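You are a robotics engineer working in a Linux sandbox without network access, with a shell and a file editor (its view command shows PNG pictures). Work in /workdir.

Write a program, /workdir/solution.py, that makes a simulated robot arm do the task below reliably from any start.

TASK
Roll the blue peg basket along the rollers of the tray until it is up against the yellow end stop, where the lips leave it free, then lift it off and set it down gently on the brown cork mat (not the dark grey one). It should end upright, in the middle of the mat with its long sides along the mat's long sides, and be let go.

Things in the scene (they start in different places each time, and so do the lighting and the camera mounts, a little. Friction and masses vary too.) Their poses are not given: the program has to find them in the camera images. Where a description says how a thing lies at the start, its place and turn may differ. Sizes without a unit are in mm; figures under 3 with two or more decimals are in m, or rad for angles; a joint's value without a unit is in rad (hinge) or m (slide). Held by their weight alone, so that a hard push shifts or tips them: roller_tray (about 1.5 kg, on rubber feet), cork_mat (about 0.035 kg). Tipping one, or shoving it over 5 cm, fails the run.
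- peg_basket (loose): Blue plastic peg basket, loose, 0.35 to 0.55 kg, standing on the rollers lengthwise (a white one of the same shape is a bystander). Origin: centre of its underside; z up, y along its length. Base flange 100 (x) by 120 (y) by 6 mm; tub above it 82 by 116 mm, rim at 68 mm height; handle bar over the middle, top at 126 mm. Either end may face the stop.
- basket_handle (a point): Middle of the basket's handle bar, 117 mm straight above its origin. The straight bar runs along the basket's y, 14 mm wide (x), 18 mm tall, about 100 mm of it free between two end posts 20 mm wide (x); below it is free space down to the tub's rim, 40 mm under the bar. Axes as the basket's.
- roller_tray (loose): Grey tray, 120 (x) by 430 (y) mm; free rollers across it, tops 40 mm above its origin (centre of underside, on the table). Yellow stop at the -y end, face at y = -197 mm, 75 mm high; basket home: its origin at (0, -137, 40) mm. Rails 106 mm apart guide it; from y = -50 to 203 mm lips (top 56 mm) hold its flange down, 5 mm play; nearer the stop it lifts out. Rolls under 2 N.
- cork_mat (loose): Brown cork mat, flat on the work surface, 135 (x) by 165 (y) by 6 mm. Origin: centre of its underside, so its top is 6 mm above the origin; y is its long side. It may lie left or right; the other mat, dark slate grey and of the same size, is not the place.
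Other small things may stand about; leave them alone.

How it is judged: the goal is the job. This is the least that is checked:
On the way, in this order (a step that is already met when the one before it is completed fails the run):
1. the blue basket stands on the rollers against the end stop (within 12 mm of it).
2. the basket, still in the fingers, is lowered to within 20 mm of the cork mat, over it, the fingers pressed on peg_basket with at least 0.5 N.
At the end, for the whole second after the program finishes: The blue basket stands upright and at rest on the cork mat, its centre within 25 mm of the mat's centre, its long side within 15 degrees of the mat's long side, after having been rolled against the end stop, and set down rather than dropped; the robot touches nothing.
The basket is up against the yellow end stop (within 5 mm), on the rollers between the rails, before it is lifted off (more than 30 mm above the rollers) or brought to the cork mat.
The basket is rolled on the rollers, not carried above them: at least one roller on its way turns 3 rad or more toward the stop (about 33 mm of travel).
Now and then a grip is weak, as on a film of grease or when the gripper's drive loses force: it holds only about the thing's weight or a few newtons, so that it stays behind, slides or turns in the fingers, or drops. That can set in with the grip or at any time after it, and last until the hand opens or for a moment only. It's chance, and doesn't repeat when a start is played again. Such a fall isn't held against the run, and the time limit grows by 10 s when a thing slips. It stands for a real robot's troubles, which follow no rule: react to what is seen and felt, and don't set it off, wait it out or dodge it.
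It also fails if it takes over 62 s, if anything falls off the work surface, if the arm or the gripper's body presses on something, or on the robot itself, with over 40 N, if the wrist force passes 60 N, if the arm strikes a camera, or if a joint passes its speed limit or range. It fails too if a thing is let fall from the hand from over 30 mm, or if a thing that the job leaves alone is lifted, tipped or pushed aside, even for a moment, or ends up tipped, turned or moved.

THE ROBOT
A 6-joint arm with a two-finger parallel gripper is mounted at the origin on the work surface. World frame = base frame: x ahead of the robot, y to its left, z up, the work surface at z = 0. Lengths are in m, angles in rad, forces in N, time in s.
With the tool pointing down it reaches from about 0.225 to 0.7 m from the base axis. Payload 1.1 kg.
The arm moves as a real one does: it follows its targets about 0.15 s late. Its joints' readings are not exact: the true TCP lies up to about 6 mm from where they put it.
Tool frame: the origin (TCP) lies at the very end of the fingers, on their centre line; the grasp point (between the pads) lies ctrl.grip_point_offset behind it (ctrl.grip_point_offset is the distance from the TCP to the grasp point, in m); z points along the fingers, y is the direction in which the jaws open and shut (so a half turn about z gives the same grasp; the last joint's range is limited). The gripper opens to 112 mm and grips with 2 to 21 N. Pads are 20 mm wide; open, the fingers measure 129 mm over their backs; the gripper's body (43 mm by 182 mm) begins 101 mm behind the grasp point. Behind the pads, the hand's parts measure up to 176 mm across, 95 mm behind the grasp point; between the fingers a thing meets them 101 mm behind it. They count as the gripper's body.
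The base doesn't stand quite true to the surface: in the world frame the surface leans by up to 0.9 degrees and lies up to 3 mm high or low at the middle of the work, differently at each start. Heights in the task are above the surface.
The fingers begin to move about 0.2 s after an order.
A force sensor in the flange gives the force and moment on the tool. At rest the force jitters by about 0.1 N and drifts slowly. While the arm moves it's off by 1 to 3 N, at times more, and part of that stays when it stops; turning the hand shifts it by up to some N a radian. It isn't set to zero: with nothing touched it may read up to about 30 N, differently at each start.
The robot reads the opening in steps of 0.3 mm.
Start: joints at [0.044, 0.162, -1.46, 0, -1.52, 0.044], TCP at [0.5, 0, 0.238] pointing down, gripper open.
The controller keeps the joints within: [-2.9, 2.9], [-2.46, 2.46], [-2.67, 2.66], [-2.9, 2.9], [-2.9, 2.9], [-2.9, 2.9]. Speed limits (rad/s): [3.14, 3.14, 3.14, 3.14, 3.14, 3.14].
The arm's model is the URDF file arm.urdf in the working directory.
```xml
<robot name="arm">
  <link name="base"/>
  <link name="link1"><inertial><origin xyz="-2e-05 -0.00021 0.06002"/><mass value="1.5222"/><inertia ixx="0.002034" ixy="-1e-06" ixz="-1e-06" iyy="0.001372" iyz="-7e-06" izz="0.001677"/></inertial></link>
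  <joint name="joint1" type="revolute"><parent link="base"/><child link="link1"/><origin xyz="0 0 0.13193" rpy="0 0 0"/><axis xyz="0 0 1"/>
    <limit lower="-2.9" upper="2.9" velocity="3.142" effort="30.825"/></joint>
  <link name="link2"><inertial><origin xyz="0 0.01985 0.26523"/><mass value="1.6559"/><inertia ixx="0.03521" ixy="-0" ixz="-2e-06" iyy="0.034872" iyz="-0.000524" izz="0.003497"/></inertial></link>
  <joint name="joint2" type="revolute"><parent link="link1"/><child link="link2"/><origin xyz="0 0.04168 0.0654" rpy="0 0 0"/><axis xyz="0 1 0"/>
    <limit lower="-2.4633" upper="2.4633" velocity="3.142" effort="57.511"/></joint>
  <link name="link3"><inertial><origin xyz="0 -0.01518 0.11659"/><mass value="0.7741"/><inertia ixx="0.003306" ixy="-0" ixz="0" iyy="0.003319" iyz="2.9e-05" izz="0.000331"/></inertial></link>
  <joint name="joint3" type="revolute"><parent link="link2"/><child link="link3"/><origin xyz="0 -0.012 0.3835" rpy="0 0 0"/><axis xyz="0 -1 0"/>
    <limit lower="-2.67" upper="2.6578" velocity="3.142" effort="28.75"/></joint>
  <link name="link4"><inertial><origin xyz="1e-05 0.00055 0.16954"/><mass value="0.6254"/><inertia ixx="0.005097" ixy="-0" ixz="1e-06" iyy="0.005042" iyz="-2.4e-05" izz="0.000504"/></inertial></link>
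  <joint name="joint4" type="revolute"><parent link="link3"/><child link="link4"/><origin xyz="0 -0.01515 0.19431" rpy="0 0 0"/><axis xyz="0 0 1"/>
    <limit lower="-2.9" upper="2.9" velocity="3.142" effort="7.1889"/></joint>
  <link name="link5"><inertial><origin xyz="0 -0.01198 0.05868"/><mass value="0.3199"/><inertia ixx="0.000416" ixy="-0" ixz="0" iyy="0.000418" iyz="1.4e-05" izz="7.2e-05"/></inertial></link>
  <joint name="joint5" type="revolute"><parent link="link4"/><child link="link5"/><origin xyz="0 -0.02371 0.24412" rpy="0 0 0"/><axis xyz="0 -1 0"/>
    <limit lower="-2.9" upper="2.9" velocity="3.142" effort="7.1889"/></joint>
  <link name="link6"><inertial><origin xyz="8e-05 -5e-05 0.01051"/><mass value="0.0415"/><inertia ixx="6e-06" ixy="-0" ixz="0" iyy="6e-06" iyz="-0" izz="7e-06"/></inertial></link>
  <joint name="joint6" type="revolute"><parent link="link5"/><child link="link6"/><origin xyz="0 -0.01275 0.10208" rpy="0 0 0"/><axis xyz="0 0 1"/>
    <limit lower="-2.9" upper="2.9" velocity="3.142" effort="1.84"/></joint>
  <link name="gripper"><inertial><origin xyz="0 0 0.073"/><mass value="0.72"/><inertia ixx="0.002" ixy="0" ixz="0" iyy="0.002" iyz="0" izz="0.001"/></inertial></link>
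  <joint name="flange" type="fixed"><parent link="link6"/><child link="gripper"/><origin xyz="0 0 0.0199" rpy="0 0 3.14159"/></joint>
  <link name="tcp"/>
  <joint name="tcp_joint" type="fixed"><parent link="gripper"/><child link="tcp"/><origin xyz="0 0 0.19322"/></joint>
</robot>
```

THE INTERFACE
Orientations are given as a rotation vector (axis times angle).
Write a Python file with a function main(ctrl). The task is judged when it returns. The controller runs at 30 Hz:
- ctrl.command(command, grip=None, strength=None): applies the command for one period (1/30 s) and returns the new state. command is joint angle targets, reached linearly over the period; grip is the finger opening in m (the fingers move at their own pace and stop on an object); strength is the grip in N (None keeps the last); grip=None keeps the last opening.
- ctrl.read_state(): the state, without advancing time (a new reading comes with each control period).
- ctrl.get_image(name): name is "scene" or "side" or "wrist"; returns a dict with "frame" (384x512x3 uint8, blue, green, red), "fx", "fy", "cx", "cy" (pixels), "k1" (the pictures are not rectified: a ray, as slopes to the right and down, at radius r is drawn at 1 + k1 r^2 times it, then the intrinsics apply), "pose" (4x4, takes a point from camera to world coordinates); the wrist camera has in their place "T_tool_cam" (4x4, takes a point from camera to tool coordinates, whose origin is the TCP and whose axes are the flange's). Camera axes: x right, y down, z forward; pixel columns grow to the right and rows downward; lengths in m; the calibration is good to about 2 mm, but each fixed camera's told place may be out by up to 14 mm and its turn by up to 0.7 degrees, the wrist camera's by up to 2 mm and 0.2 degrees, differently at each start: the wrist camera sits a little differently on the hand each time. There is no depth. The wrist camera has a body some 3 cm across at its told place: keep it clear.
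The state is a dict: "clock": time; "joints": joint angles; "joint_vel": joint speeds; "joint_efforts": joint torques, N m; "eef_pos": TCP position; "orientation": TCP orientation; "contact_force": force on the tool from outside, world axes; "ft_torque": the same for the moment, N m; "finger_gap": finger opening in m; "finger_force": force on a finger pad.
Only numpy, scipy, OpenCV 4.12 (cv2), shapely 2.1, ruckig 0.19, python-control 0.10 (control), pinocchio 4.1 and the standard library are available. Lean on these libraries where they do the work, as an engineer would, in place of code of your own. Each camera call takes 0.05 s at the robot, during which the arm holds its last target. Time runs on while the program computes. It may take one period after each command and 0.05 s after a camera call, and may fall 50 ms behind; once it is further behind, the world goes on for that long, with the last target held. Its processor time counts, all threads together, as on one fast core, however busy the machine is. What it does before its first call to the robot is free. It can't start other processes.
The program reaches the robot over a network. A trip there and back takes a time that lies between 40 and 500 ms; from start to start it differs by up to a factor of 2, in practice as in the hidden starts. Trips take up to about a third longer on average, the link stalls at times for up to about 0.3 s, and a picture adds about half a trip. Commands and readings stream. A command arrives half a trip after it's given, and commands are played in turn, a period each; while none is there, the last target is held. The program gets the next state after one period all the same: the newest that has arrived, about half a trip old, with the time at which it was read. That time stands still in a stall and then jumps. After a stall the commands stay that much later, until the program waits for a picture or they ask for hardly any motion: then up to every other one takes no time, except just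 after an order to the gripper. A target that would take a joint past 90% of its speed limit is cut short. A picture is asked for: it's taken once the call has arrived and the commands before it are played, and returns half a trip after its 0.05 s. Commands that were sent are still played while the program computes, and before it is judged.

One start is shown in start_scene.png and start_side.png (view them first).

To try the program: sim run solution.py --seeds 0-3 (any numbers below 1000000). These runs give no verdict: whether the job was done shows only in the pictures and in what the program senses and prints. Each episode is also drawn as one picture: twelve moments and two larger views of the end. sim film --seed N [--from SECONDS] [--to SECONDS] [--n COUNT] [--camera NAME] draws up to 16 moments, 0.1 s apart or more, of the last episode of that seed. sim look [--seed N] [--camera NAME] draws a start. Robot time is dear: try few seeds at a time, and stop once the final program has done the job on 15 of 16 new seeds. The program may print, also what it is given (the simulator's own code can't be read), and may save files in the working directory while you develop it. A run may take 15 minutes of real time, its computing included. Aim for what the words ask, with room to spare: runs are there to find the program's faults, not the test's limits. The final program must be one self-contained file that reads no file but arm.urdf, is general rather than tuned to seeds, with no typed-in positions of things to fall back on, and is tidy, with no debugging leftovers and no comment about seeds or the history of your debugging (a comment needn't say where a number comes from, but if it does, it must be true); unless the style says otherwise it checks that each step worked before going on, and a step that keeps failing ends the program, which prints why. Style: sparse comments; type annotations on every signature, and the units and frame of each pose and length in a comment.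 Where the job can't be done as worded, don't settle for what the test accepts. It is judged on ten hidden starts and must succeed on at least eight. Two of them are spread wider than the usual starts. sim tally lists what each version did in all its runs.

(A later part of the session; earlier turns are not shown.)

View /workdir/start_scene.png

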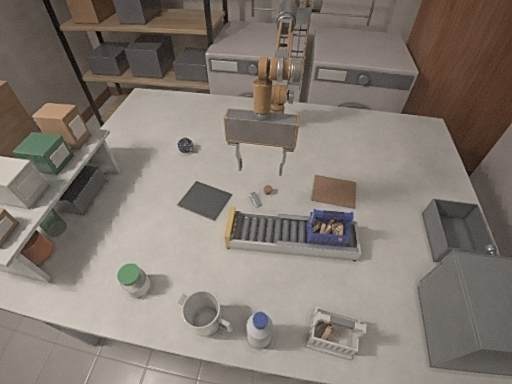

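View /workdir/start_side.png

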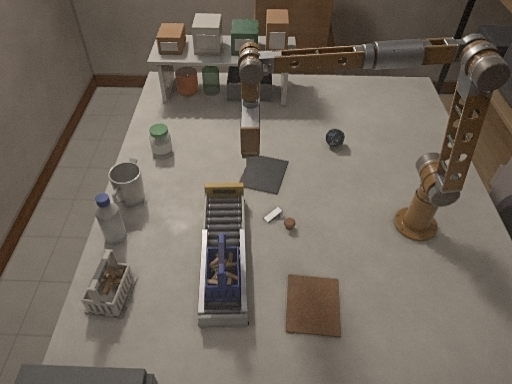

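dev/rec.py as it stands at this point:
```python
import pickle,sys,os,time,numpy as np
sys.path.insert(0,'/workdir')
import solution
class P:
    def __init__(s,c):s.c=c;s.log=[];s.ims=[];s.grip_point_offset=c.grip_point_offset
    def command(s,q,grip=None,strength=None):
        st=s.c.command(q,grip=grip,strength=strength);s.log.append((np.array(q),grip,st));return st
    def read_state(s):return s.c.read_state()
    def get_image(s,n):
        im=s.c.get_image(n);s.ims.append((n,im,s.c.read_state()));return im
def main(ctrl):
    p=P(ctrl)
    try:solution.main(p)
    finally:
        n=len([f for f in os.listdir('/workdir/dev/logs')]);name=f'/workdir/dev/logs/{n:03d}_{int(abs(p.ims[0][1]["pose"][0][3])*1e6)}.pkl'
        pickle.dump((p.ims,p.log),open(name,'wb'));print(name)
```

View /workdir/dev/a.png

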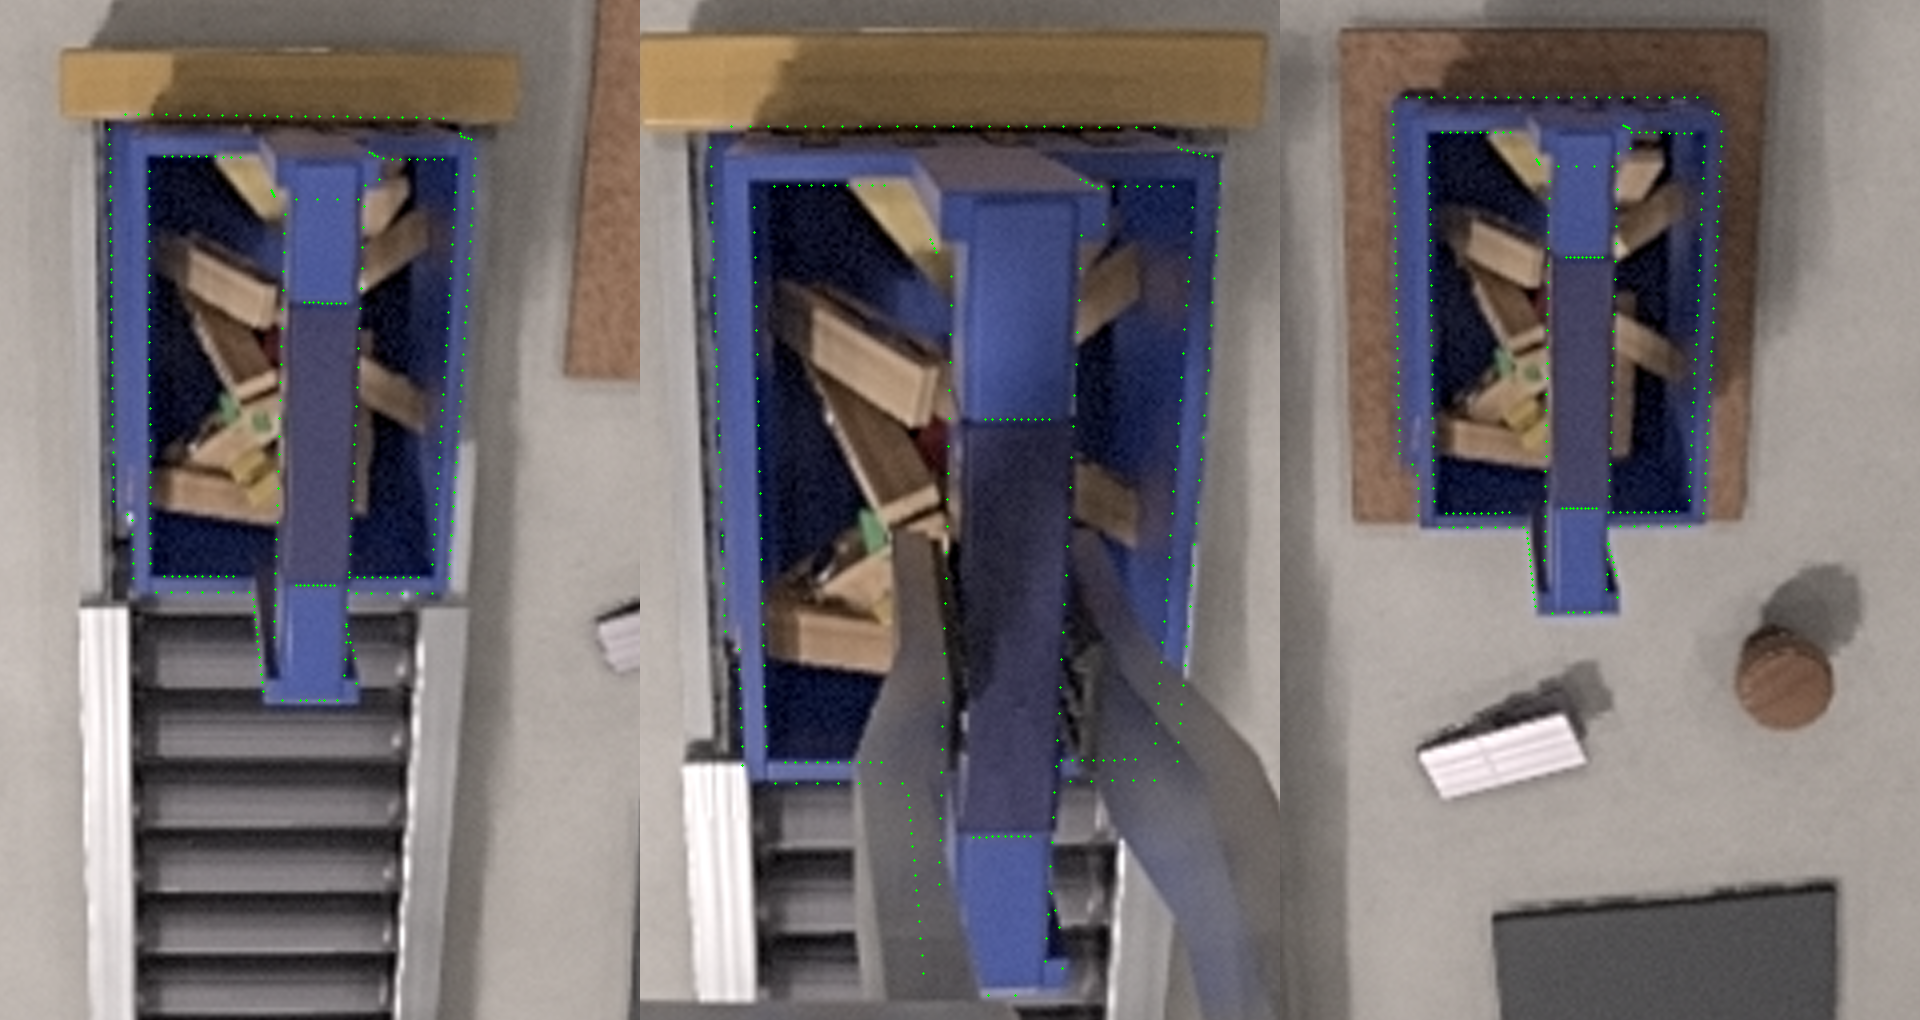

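```bash
cd /workdir; sim run dev/rec.py --seeds 37; sim run dev/rec.py --seeds 18;  sim run dev/rec.py --seeds 5
```

```text
seed 37: ran (32.55 s, 0.12 s of it while the program computed)
  peaks (forces smoothed over 0.04 s; joint_speed as a share of its limit): {'wrist_N': 7.1, 'joint_speed': 0.43}
  printed:
      2.6 s: mat at [ 0.4011 -0.2499 -0.0022] m, tilt 0.1 deg, fit 1.00
      5.0 s: stop at [ 7.185e-01 -3.068e-01 -1.000e-04] m, tilt 0.1 deg, fit 0.83
      7.4 s: basket at [ 0.7064 -0.0328  0.0351] m, tilt 0.6 deg, fit 0.86
     18.5 s: basket at [ 0.7146 -0.2385  0.0366] m, tilt 0.7 deg, fit 0.83
     18.5 s: stop felt, gap 0.2 mm
     22.2 s: lifted: weight 4.0 N, sag -0.7 mm, fit 0.86
     26.2 s: in hand: [ 0.5 -1.1  0.7] mm, 0.5 deg, fit 0.87
     28.4 s: landed True at 1.6 mm, 7.5 N
     31.1 s: basket at [ 0.4015 -0.2517  0.0045] m, tilt 1.0 deg, fit 0.90
     31.1 s: basket 2.0 mm and 0.7 deg from the mat's middle and axis
     31.1 s: done
    /workdir/dev/logs/001_1079806.pkl
seed 37 drawn, picture: /workdir/pics/film_3_37.png
1 run
seed 18: ran (36.33 s, 0.13 s of it while the program computed)
  peaks (forces smoothed over 0.04 s; joint_speed as a share of its limit): {'wrist_N': 5.95, 'joint_speed': 0.6}
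  printed:
      3.1 s: mat at [ 0.5504  0.2593 -0.0012] m, tilt 0.0 deg, fit 1.00
      6.1 s: stop at [ 0.5125 -0.3017 -0.0011] m, tilt 0.0 deg, fit 1.00
      8.0 s: basket at [ 0.5442 -0.0164  0.0414] m, tilt 0.4 deg, fit 0.85
     19.8 s: basket at [ 0.5198 -0.233   0.039 ] m, tilt 0.2 deg, fit 0.78
     19.8 s: stop felt, gap 0.3 mm
     23.5 s: lifted: weight 4.8 N, sag -1.6 mm, fit 0.81
     28.0 s: in hand: [-0.3  2.9 -0.6] mm, 1.3 deg, fit 0.84
     32.3 s: landed True at 2.4 mm, 4.4 N
     34.9 s: basket at [0.5517 0.2614 0.0068] m, tilt 0.8 deg, fit 0.84
     34.9 s: basket 2.3 mm and 0.9 deg from the mat's middle and axis
     34.9 s: done
    /workdir/dev/logs/002_1052592.pkl
seed 18 drawn, picture: /workdir/pics/film_4_18.png
1 run
seed 5: ran (31.36 s, 0.12 s of it while the program computed)
  peaks (forces smoothed over 0.04 s; joint_speed as a share of its limit): {'wrist_N': 7.32, 'joint_speed': 0.37}
  printed:
      2.9 s: mat at [ 0.473  -0.2543 -0.0083] m, tilt 0.1 deg, fit 1.00
      4.7 s: stop at [ 0.5254 -0.0782 -0.0051] m, tilt 0.0 deg, fit 0.98
      6.4 s: basket at [0.5409 0.1899 0.0375] m, tilt 0.4 deg, fit 0.82
     17.6 s: basket at [ 0.5284 -0.0091  0.0349] m, tilt 0.5 deg, fit 0.79
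     17.6 s: stop felt, gap 0.0 mm
     21.2 s: lifted: weight 5.5 N, sag -0.9 mm, fit 0.80
     24.9 s: in hand: [-0.2 -1.1 -0. ] mm, 0.6 deg, fit 0.87
     27.3 s: landed True at 1.8 mm, 5.1 N
     30.0 s: basket at [ 0.4714 -0.2538 -0.0041] m, tilt 0.6 deg, fit 0.87
     30.0 s: basket 1.7 mm and 0.2 deg from the mat's middle and axis
     30.0 s: done
    /workdir/dev/logs/003_1059992.pkl
seed 5 drawn, picture: /workdir/pics/film_5_5.png
1 run
```

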